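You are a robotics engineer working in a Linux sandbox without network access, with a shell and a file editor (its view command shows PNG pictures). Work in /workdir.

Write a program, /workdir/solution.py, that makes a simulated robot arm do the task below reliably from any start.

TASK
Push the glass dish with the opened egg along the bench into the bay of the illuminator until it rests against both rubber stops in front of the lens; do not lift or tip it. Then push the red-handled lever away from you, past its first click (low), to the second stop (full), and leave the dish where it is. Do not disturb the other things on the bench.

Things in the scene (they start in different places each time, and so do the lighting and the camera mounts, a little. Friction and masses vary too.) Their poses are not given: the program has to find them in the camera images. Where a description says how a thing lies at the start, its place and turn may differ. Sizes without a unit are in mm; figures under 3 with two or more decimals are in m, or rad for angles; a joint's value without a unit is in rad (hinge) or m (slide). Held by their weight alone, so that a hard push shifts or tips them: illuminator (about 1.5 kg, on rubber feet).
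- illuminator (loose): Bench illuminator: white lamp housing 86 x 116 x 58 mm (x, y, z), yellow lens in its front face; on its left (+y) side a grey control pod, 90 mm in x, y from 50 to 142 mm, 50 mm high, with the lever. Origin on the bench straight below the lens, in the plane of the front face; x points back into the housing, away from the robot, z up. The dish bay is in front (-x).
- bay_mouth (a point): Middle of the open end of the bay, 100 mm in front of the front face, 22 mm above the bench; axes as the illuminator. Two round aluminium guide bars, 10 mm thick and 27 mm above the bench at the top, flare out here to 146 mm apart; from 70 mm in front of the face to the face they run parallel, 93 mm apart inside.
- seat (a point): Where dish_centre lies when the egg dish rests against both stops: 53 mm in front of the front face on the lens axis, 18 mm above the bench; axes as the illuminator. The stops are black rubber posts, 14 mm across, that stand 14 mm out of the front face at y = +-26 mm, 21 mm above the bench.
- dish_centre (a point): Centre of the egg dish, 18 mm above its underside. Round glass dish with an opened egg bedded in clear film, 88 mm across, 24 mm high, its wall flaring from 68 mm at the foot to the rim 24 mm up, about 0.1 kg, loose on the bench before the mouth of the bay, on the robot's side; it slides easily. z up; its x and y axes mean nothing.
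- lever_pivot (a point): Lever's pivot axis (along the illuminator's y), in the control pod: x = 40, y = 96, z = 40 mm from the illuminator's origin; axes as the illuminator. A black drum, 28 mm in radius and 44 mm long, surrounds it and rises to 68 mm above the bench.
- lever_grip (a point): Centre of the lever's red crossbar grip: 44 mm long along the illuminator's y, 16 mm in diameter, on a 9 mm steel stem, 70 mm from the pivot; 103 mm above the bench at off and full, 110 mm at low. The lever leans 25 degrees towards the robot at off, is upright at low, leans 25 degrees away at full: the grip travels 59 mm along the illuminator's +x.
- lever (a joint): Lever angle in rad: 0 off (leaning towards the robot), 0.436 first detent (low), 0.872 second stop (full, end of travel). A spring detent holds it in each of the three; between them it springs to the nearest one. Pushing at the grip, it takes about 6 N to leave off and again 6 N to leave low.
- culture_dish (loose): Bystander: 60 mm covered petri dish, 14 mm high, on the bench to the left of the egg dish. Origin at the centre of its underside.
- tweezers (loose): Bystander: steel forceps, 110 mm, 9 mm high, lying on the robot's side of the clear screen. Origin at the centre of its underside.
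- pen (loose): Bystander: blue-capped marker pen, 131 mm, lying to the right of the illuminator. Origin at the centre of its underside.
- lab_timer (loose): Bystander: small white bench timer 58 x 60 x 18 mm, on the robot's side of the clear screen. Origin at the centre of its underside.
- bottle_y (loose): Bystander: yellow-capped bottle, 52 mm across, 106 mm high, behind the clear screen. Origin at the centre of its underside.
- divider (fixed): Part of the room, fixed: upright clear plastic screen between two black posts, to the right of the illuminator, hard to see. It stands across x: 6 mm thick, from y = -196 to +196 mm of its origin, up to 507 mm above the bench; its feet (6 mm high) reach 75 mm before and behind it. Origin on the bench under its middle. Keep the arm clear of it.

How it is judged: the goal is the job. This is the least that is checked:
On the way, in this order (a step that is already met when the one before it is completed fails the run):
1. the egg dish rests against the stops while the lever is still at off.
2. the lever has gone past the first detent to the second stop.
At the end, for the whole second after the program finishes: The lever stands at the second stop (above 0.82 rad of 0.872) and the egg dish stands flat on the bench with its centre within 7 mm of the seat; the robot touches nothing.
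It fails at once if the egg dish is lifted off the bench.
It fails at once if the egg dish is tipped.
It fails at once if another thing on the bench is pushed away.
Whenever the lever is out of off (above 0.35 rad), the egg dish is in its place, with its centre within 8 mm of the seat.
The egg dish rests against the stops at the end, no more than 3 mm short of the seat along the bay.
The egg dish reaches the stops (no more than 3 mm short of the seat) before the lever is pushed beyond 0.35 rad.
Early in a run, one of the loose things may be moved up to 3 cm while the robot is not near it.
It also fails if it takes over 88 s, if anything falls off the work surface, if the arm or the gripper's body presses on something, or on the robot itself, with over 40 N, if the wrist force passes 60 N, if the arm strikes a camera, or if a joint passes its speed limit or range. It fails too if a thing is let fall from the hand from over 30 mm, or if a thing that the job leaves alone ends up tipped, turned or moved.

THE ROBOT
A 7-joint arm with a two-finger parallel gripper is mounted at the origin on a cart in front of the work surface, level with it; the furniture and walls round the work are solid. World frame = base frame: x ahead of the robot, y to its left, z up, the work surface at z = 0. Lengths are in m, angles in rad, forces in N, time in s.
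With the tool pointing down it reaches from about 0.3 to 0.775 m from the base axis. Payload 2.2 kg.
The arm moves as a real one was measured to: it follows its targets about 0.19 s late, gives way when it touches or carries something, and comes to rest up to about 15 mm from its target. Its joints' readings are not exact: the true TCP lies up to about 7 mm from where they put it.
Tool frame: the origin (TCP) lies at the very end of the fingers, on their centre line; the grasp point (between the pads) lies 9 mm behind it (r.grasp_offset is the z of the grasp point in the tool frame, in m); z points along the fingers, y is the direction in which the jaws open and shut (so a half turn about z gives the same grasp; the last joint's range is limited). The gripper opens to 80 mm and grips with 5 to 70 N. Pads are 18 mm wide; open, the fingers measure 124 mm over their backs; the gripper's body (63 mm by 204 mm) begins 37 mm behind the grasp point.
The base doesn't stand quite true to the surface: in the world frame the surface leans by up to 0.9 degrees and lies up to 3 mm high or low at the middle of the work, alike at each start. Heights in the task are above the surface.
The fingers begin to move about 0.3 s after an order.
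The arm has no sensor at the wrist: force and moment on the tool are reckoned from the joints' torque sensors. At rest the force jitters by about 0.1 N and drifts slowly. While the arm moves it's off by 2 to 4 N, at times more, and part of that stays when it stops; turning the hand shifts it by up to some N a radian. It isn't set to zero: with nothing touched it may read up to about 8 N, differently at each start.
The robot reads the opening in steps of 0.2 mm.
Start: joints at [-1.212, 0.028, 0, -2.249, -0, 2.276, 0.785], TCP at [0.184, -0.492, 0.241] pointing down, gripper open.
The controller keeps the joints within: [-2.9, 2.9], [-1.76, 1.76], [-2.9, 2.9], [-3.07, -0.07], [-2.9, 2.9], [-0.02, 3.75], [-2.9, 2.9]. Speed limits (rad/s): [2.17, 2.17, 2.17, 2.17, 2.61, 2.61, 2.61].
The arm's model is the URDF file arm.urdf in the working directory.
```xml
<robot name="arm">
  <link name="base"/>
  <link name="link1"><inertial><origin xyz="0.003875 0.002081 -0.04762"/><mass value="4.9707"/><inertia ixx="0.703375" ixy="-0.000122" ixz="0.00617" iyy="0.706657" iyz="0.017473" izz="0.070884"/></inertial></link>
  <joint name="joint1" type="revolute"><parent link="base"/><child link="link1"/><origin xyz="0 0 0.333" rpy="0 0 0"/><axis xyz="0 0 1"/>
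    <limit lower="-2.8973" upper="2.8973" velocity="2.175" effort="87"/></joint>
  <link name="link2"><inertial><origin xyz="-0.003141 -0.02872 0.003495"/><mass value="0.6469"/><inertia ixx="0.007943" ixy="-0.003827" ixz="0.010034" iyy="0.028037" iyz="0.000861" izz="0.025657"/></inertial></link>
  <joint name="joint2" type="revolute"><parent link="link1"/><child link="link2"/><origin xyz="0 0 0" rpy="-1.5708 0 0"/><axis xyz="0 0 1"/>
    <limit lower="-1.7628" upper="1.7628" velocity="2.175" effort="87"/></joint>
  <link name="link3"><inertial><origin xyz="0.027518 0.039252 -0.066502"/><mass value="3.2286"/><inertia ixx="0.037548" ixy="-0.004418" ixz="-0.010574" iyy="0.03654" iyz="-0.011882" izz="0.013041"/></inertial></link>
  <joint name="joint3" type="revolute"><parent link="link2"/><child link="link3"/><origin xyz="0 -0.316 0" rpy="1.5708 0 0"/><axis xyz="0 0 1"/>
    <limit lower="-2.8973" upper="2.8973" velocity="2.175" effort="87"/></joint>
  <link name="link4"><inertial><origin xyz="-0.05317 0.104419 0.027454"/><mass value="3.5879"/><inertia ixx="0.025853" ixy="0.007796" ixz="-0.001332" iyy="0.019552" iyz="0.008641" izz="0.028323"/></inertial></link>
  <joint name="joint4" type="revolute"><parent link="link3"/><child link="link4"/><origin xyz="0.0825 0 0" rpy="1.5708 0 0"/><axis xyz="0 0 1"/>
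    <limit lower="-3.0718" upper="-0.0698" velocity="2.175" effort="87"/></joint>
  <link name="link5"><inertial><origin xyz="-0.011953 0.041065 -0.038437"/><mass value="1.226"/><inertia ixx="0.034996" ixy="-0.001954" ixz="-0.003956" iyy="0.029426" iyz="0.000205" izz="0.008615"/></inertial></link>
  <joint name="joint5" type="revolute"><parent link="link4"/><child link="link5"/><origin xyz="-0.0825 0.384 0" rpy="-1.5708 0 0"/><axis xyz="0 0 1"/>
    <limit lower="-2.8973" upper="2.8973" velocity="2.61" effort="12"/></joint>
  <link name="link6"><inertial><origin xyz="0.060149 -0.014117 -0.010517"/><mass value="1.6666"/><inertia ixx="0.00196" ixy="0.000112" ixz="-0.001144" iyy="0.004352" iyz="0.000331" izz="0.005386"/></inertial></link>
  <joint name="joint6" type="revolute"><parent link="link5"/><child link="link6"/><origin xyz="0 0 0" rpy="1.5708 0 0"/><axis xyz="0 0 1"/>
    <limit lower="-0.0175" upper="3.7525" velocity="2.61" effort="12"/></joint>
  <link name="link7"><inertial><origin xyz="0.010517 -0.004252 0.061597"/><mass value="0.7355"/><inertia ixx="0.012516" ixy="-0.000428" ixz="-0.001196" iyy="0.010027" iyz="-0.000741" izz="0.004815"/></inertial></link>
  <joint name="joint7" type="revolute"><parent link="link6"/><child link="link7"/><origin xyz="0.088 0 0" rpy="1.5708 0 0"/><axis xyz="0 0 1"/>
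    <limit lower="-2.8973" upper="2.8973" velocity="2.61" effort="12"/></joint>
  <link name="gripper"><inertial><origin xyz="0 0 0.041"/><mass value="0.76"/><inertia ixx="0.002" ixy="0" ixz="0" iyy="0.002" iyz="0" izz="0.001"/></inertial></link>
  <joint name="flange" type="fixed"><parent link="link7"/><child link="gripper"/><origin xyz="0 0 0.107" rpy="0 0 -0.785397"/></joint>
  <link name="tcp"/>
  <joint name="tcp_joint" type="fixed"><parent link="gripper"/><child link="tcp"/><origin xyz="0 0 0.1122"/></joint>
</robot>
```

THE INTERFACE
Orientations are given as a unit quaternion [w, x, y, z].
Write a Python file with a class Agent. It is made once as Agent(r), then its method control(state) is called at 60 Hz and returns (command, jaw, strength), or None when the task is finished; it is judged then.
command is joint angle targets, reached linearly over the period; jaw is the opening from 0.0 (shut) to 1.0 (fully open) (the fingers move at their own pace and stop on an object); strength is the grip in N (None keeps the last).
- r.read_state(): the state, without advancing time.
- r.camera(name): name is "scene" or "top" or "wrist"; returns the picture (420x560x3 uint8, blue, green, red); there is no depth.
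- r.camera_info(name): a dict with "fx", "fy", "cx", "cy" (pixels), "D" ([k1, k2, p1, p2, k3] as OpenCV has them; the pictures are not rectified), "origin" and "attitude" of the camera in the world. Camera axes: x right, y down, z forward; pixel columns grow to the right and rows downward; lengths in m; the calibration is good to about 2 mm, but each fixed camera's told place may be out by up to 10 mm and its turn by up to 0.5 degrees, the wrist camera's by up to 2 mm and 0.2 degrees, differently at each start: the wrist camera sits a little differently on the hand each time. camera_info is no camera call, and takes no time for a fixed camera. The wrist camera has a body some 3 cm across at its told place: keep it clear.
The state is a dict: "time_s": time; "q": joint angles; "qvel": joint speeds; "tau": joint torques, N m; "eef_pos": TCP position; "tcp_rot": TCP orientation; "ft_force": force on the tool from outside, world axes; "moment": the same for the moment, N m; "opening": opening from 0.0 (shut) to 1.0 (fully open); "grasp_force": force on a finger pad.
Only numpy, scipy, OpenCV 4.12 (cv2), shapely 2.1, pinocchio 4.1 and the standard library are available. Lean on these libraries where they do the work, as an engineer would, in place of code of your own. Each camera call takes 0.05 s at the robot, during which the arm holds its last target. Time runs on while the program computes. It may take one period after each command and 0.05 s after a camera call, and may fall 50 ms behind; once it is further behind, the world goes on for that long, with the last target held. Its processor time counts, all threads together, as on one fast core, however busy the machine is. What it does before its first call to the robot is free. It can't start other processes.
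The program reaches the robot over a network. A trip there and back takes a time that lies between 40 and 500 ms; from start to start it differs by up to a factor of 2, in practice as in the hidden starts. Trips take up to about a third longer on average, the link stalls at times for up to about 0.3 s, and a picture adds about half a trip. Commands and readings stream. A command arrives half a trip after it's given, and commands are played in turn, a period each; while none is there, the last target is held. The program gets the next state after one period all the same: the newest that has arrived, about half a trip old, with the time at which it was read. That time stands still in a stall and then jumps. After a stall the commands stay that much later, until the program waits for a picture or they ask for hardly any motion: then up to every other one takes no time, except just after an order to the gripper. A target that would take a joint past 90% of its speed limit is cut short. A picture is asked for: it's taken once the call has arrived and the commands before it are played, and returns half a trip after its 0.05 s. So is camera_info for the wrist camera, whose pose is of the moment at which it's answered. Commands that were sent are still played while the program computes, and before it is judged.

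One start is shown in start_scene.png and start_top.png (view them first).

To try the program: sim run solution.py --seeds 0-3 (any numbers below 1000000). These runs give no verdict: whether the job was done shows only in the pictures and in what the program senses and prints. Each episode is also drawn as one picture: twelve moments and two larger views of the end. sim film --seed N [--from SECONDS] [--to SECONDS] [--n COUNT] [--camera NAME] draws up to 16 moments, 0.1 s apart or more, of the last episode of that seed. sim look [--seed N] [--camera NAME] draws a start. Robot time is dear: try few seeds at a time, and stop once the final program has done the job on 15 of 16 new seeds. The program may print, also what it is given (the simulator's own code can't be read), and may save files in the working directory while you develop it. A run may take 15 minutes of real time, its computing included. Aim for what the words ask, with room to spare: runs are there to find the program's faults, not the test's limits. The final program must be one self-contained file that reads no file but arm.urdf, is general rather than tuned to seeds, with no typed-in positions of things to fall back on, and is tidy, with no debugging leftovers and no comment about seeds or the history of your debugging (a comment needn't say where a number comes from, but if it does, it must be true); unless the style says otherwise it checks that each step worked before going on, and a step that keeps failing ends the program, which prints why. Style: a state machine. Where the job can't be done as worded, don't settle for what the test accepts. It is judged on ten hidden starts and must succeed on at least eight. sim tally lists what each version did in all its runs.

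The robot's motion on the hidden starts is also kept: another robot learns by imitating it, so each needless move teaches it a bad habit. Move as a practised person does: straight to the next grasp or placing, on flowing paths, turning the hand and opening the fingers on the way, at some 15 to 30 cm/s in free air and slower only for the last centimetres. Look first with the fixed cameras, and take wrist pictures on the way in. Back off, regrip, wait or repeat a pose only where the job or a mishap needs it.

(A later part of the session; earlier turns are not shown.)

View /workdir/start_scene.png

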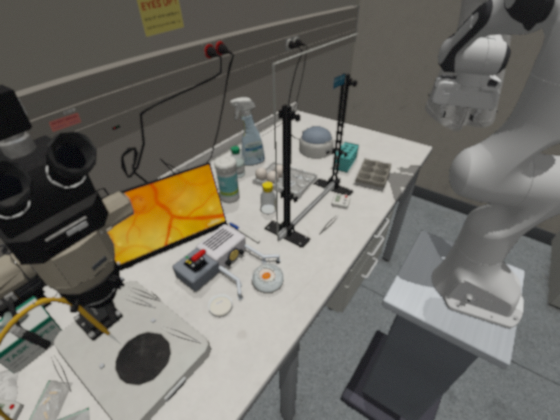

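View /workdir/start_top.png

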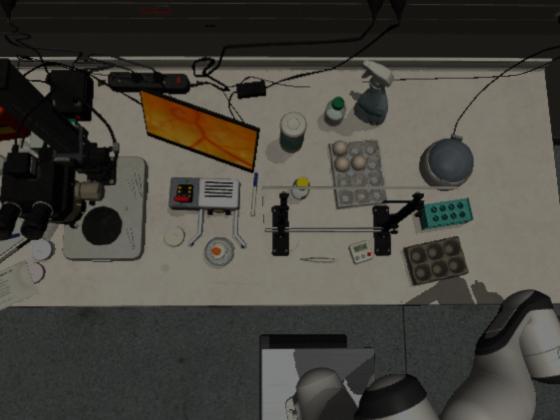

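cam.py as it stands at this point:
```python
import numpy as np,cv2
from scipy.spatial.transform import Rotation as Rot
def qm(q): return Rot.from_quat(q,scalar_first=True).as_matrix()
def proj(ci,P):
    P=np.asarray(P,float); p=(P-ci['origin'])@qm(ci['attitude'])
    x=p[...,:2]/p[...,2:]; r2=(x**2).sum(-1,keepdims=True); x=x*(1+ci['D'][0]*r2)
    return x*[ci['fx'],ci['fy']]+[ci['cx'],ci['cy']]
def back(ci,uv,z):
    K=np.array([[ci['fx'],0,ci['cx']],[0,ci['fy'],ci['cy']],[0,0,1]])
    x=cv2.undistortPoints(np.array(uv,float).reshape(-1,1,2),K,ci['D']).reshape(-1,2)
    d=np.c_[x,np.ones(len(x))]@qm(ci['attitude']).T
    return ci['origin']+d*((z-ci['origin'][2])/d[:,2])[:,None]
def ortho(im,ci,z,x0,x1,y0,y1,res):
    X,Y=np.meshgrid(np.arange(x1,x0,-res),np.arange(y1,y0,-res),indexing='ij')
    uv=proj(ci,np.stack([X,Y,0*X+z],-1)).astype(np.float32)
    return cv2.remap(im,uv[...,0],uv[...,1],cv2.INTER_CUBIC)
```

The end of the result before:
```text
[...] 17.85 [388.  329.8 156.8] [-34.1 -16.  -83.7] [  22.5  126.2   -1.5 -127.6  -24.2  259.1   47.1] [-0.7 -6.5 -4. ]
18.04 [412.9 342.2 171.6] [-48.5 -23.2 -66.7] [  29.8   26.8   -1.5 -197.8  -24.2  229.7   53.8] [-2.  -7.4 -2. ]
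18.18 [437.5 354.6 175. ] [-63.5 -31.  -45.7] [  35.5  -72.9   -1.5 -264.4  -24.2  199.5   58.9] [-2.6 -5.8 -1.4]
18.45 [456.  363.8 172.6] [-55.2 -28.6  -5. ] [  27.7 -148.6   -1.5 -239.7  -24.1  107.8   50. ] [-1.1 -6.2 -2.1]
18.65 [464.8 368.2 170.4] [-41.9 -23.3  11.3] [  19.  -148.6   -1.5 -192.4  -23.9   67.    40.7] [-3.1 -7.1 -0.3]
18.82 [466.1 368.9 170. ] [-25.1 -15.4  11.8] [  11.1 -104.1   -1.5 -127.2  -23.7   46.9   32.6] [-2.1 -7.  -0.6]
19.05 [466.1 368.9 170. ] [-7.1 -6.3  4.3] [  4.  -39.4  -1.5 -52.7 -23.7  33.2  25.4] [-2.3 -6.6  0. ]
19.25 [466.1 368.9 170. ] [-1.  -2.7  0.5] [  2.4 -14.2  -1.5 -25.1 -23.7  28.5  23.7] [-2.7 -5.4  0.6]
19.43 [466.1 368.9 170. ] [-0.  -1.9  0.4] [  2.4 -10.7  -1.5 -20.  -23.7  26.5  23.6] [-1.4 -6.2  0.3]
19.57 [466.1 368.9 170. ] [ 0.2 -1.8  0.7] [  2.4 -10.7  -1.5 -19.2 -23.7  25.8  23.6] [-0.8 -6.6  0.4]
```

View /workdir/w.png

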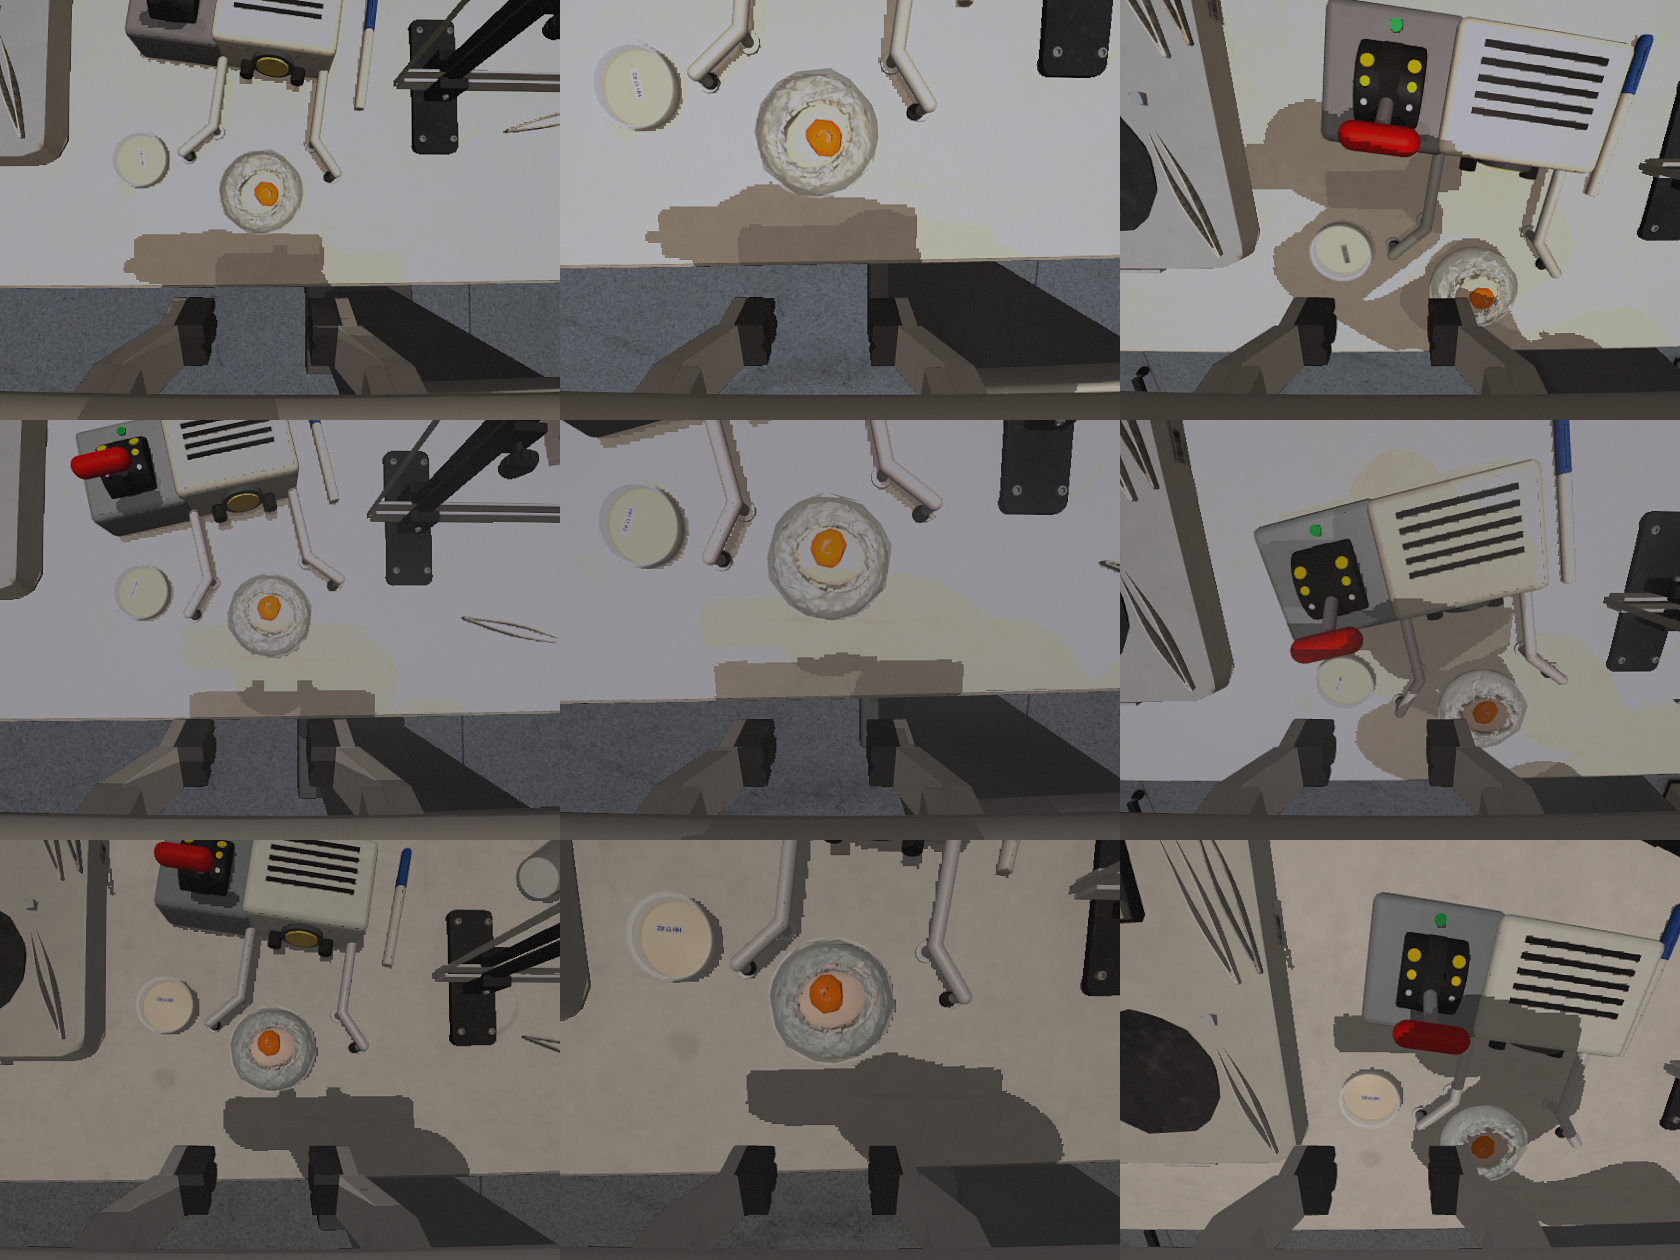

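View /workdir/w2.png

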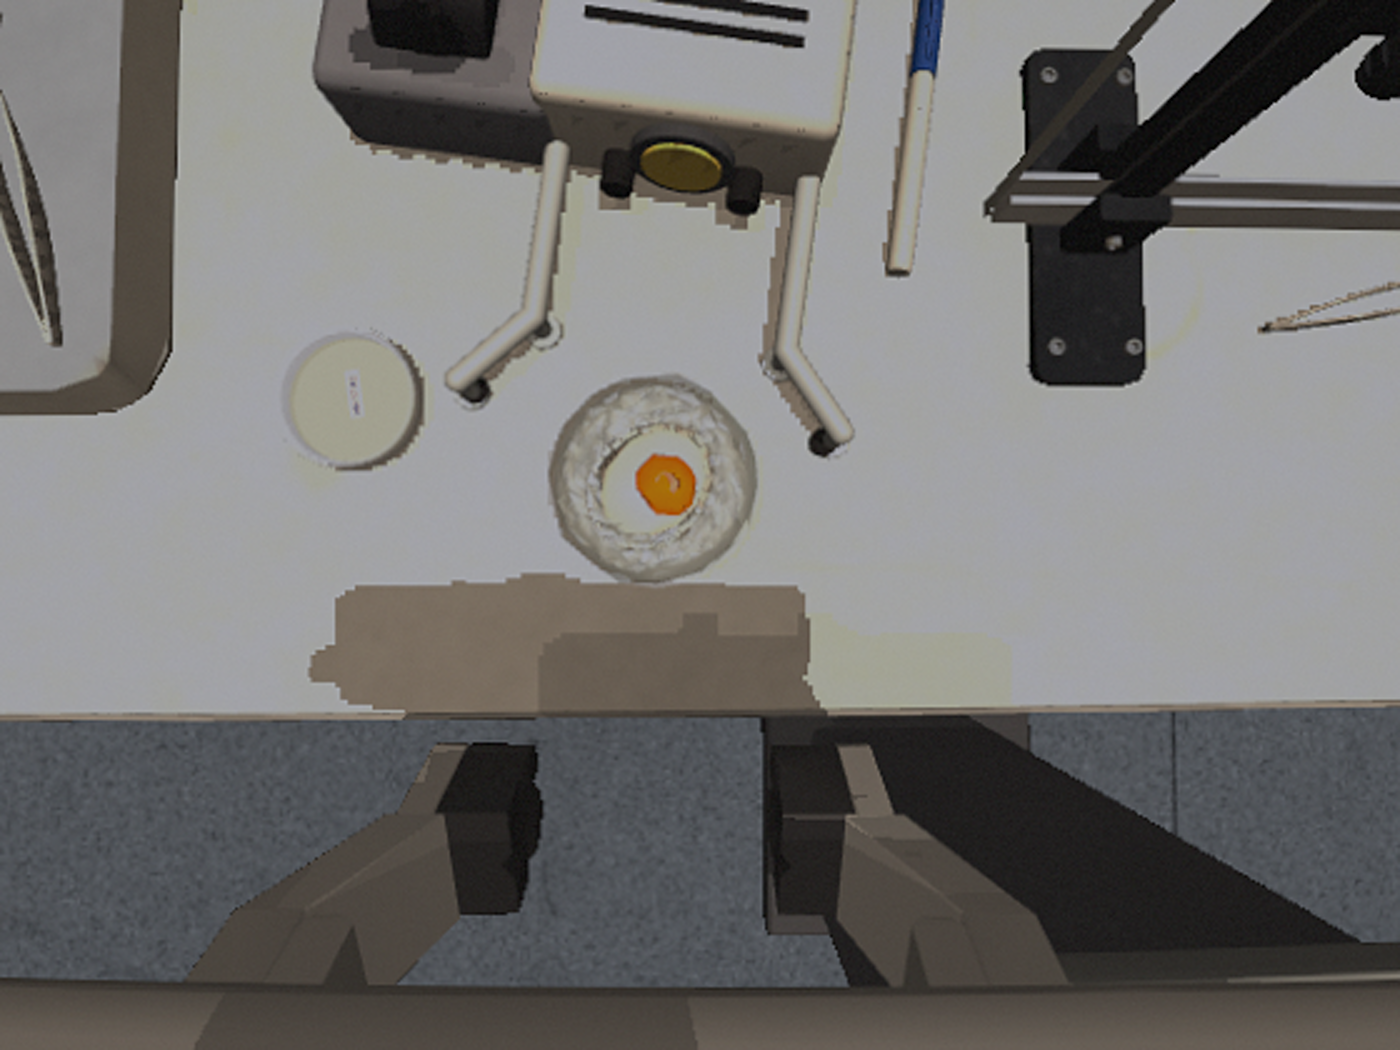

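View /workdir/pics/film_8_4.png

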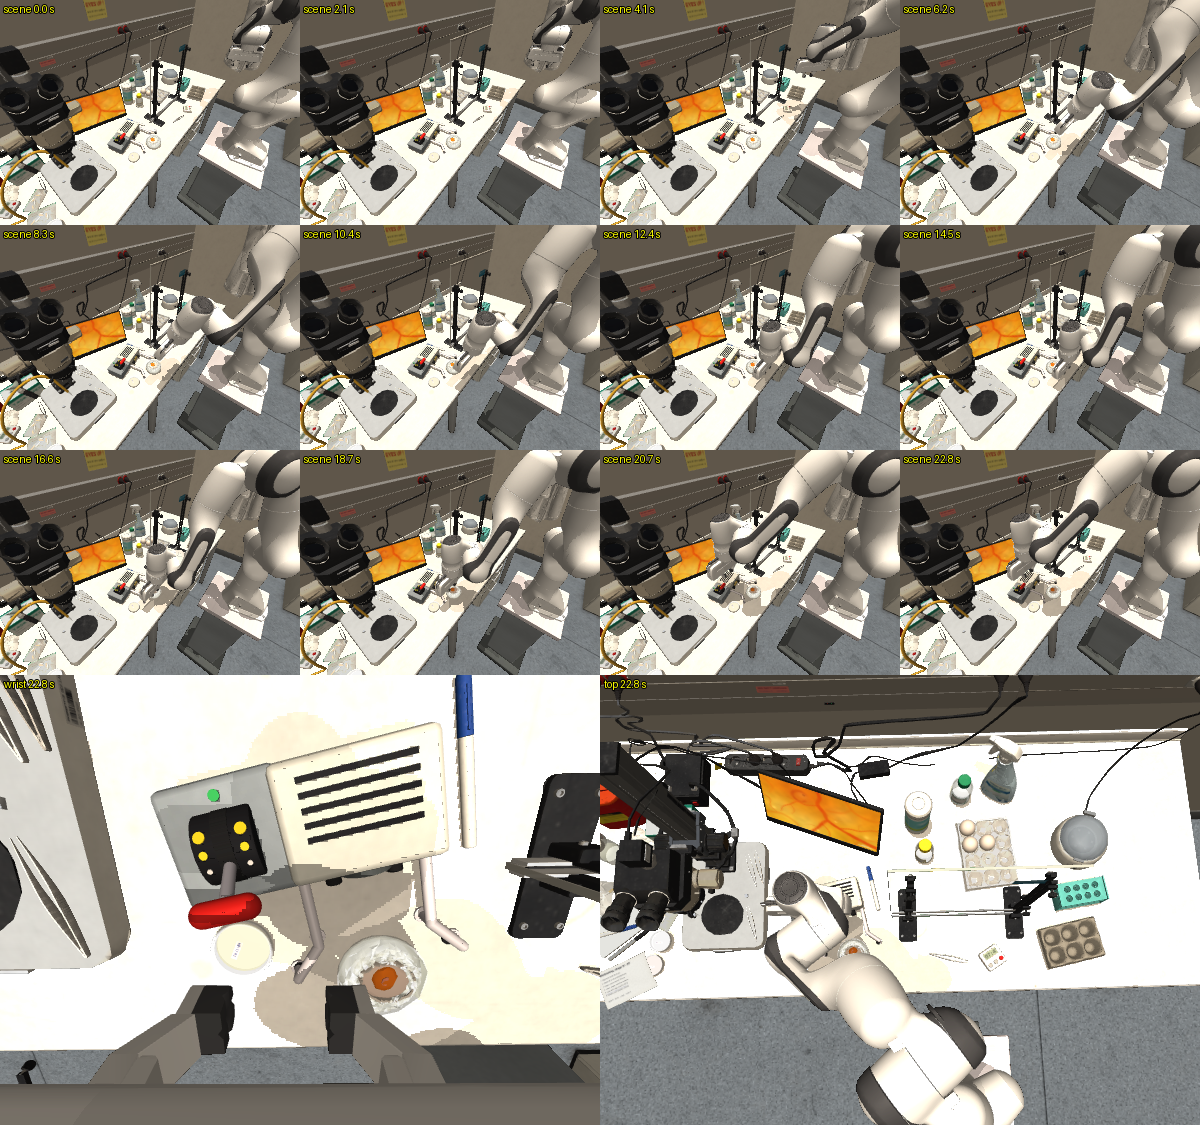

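```bash
cd /workdir; cat > dyn.py <<'E'
import pickle,glob,numpy as np,pinocchio as pin
np.set_printoptions(precision=2,suppress=True,linewidth=200)
m=pin.buildModelFromUrdf('arm.urdf');d=m.createData();f=m.getFrameId('tcp')
Kq=np.diag([40,30,50,25,35,25,10.]);Kx=np.diag([750,750,750,15,15,15.])
for fn in sorted(glob.glob('d/q*.pkl')):
    pics,log=pickle.load(open(fn,'rb'))
    ts=np.array([l[0]['time_s'] for l in log])
    for n,im,ci,st in pics[3:]:
        if n!='wrist':continue
        i=np.searchsorted(ts,st['time_s'])-1; q=log[i][1]
        out=[]
        for fr in ['gripper','tcp']:
            J=pin.computeFrameJacobian(m,d,st['q'],m.getFrameId(fr),pin.LOCAL_WORLD_ALIGNED)
            out.append((J.T@Kx@J+Kq)@(q-st['q']))
        print((q-st['q'])*1e3,*out)
E
python dyn.py; time (for s in $(seq 100 139); do sim look --seed $s --camera top; done | tail -3); python -c "
import cv2,glob;print([ (f,cv2.imread(f).shape) for f in glob.glob('pics/look*')[:3]])"
```

```text
[ 13.69  14.28 -13.83   5.5  -25.43  21.32  31.68] [ 1.3   0.63 -0.01  0.54 -0.85  0.97  0.42] [ 1.7   0.24  0.28  1.35 -0.8   1.57  0.42]
[ -3.6   11.33  -0.63   2.37  23.28  23.69 -26.61] [-0.46  0.43 -0.35  0.62  0.91  0.82 -0.29] [ 0.13  0.15  0.23  1.13  0.85  1.23 -0.29]
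[ 12.42  12.81  -0.62   3.92  28.68  21.59 -22.19] [ 1.55  0.64  1.11  0.54  0.8   0.75 -0.32] [ 1.81  0.18  1.45  1.31  0.85  1.17 -0.32]
[ -1.62  10.73   1.5   16.26  23.89 -22.98 -26.33] [-0.48  1.01 -0.34  0.65  0.88 -0.76 -0.31] [-0.21  1.18 -0.07  0.07  0.83 -0.83 -0.31]
[ -2.45  10.69   1.5   19.09  23.69 -25.73 -23.55] [-0.23  0.79  0.02  0.71  0.94 -0.72 -0.31] [ 0.58  0.81  0.84  0.29  1.03 -0.79 -0.31]
[ 13.37  14.1  -14.     5.22 -25.74  21.23  31.72] [ 1.25  0.58 -0.07  0.51 -0.86  0.95  0.42] [ 1.66  0.22  0.22  1.27 -0.81  1.53  0.42]
[ -4.02  11.23  -0.99   1.81  23.07  24.07 -27.1 ] [-0.56  0.41 -0.45  0.58  0.92  0.81 -0.29] [-0.    0.13  0.09  1.09  0.85  1.18 -0.29]
[ 12.67  12.6   -0.99   3.45  28.66  21.65 -22.31] [ 1.47  0.61  0.98  0.49  0.81  0.74 -0.32] [ 1.7   0.17  1.29  1.24  0.85  1.14 -0.32]
[ -1.78  10.33   1.24  15.74  23.78 -23.07 -26.56] [-0.56  0.99 -0.44  0.62  0.88 -0.77 -0.31] [-0.32  1.18 -0.2   0.01  0.83 -0.86 -0.31]
[ -2.54  10.23   1.24  18.52  23.75 -25.82 -23.87] [-0.33  0.75 -0.1   0.69  0.94 -0.73 -0.31] [ 0.45  0.78  0.69  0.25  1.01 -0.82 -0.31]
[ 14.65  13.86 -14.26   6.16 -24.83  21.78  31.36] [ 1.46  0.83  0.15  0.5  -0.85  0.95  0.42] [ 1.8   0.36  0.46  1.41 -0.8   1.56  0.42]
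[  5.45  11.01  -5.16   3.75  24.76  21.23 -24.68] [ 0.37  0.58 -0.07  0.6   0.9   0.81 -0.29] [ 1.05  0.27  0.63  1.15  0.88  1.29 -0.29]
[ 13.88  11.77  -5.16   5.94  27.8   15.74 -22.9 ] [ 1.62  0.78  0.9   0.53  0.84  0.58 -0.32] [ 1.95  0.36  1.36  1.18  0.92  0.97 -0.32]
[ -0.95  12.01   1.02  18.45  24.48 -23.54 -26.02] [-0.37  1.2  -0.24  0.63  0.9  -0.76 -0.31] [ 0.06  1.35  0.21  0.12  0.87 -0.8  -0.31]
[ -1.88  13.57   1.02  23.24  23.28 -26.17 -22.26] [-0.06  1.11  0.18  0.65  0.96 -0.72 -0.31] [ 0.92  1.1   1.16  0.34  1.11 -0.76 -0.31]
picture: /workdir/pics/look_39.png
picture: /workdir/pics/look_40.png
picture: /workdir/pics/look_41.png
[('pics/look_22.png', (420, 560, 3)), ('pics/look_18.png', (420, 560, 3)), ('pics/look_12.png', (420, 560, 3))]

real	1m45.038s
user	0m0.997s
sys	0m0.236s
```

```bash
cd /workdir; cat > reg.py <<'E'
import pickle,glob
from cam import *
d=pickle.load(open('d/p0_908.pkl','rb')); ref,ci=d['top']
sift=cv2.SIFT_create(contrastThreshold=0.02)
def g(im): x=cv2.cvtColor(im,cv2.COLOR_BGR2GRAY); return cv2.convertScaleAbs(x,alpha=170/np.percentile(x[100:300],70))
m=np.zeros((420,560),np.uint8); m[40:310]=1; m[160:280,160:265]=0
k0,d0=sift.detectAndCompute(g(ref),m)
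K=np.array([[ci['fx'],0,ci['cx']],[0,ci['fy'],ci['cy']],[0,0,1]])
out=[];O=[]
from scipy.optimize import least_squares
for i in range(2,42):
    im=cv2.imread(f'pics/look_{i}.png'); k,dd=sift.detectAndCompute(g(im),None)
    ms=[a for a,b in cv2.BFMatcher().knnMatch(d0,dd,k=2) if a.distance<.75*b.distance]
    P=back(ci,[k0[a.queryIdx].pt for a in ms],0.02); uv=np.array([k[a.trainIdx].pt for a in ms])
    def mk(x): return dict(ci,origin=ci['origin']+x[:3],attitude=(Rot.from_rotvec(x[3:])*Rot.from_quat(ci['attitude'],scalar_first=True)).as_quat(scalar_first=True))
    x=np.zeros(6)
    for fs in (5,1,.5): x=least_squares(lambda x:np.r_[(proj(mk(x),P)-uv).ravel(),x[:3]*20],x,loss='cauchy',f_scale=fs).x
    c=mk(x); out.append((im,c))
    o=ortho(im,c,0,.3,.72,.05,.6,.002); O.append(cv2.convertScaleAbs(o,alpha=190/np.percentile(o,70)))
pickle.dump(out,open('d/tops.pkl','wb'))
cv2.imwrite('t.png',np.vstack([np.hstack(O[i:i+8]) for i in range(0,40,8)]))
E
python reg.py
```

View /workdir/t.png

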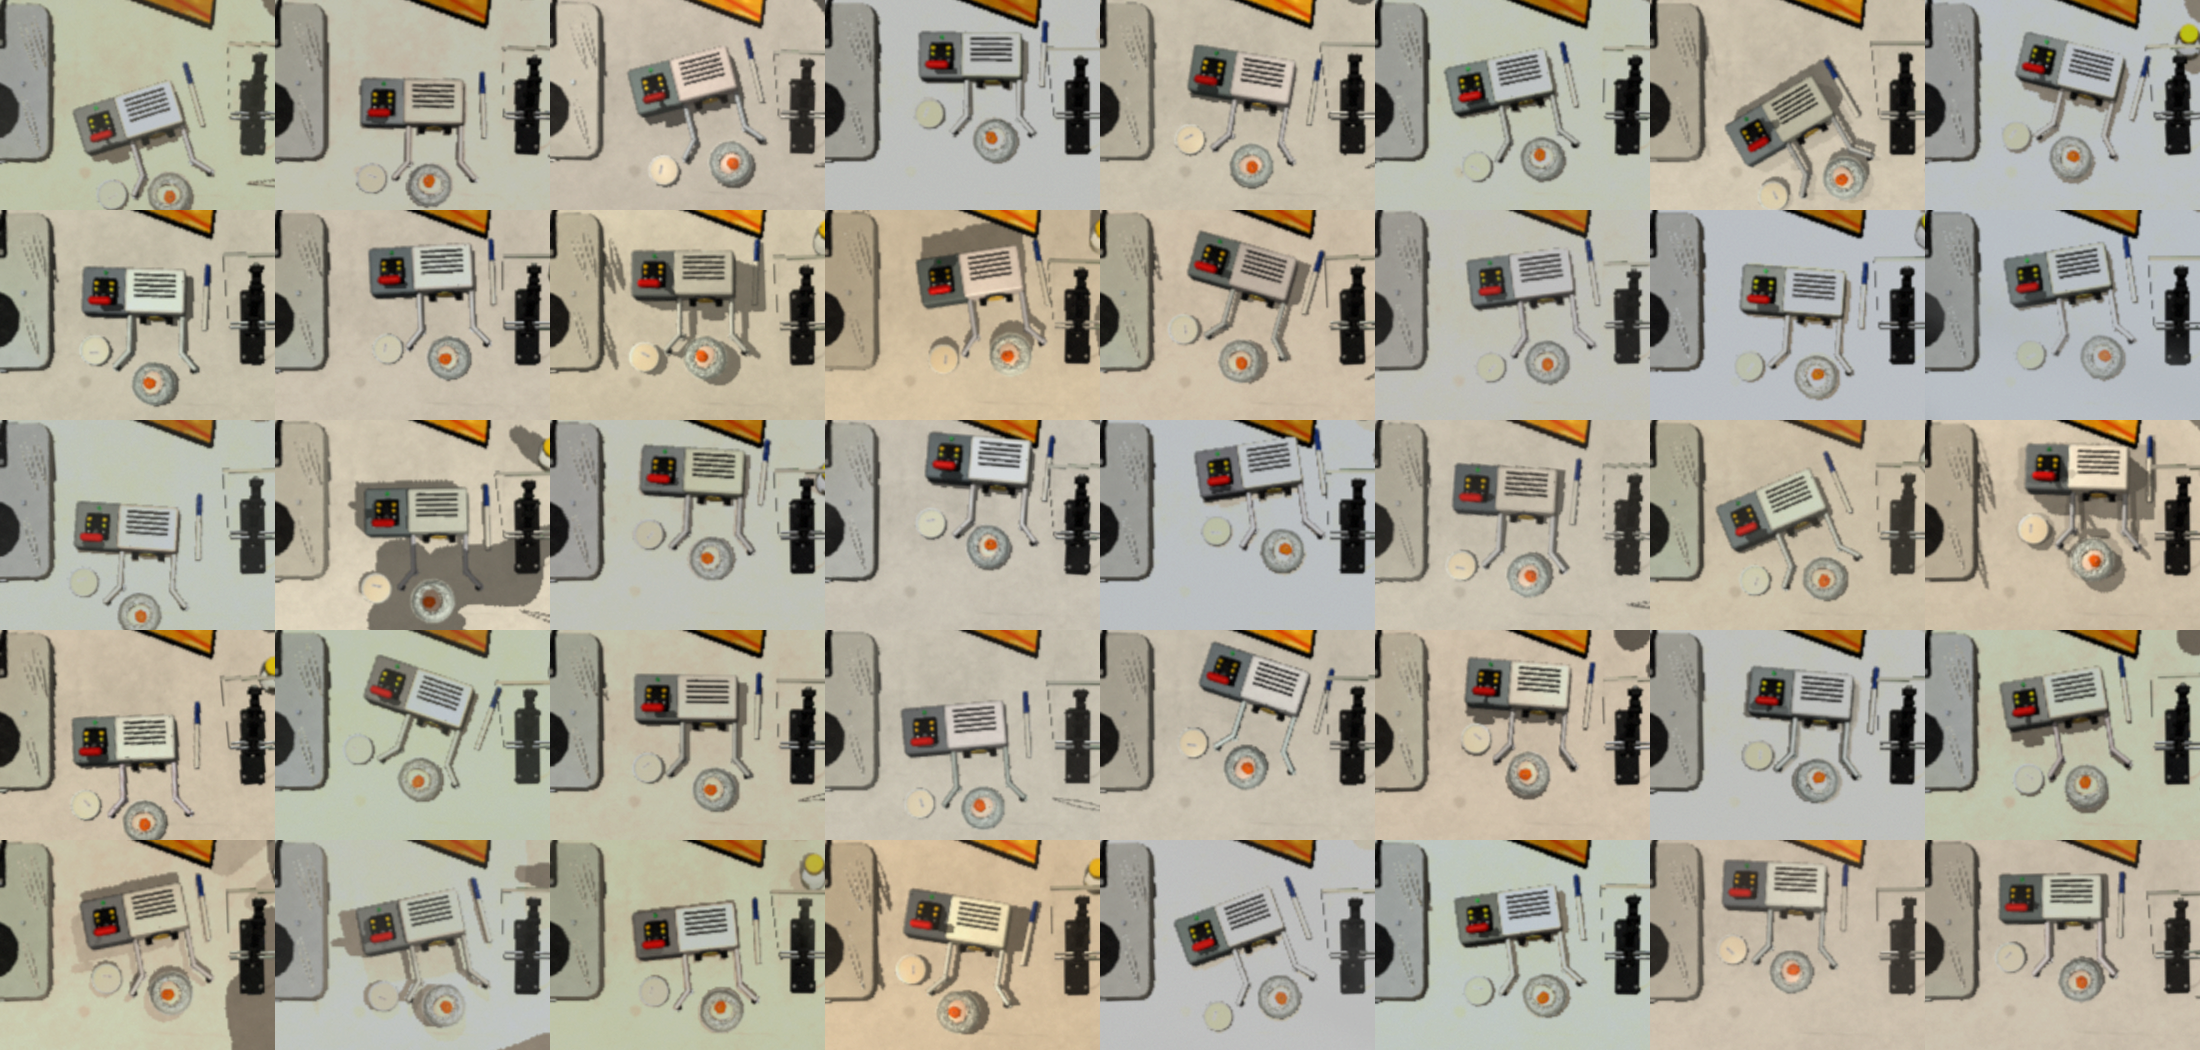

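```bash
cd /workdir; cat > v4.py <<'E'
import pickle,glob
from cam import *
pics,log=pickle.load(open('d/q0_1058.pkl','rb'))
pics2,log=pickle.load(open('d/q1_1057.pkl','rb'))
def grid(im,x0,y0,k,step=20):
    im=cv2.resize(im,None,fx=k,fy=k,interpolation=cv2.INTER_CUBIC)
    for u in range(0,im.shape[1]//k,step): cv2.line(im,(u*k+k//2,0),(u*k+k//2,8),(0,255,255));cv2.putText(im,str(u+x0),(u*k,20),0,.4,(0,255,255))
    for u in range(0,im.shape[0]//k,step): cv2.line(im,(0,u*k+k//2),(8,u*k+k//2),(0,255,255));cv2.putText(im,str(u+y0),(10,u*k+5),0,.4,(0,255,255))
    return im
d=pickle.load(open('d/p4_945.pkl','rb'))
a=grid(cv2.convertScaleAbs(d['top'][0][40:300,0:300],alpha=2.2,beta=20),0,40,3)
b=grid(cv2.convertScaleAbs(d['scene'][0][90:350,0:300],alpha=1.4,beta=20),0,90,3)
cv2.imwrite('t.png',np.hstack([a,b]))
A=[]
for P in (pics,pics2):
    n,im,ci,st=P[3]; A.append(cv2.resize(im[0:260,60:360],None,fx=3,fy=3,interpolation=cv2.INTER_CUBIC))
cv2.imwrite('w.png',np.hstack(A))
E
python v4.py
```

View /workdir/t.png

View /workdir/w.png

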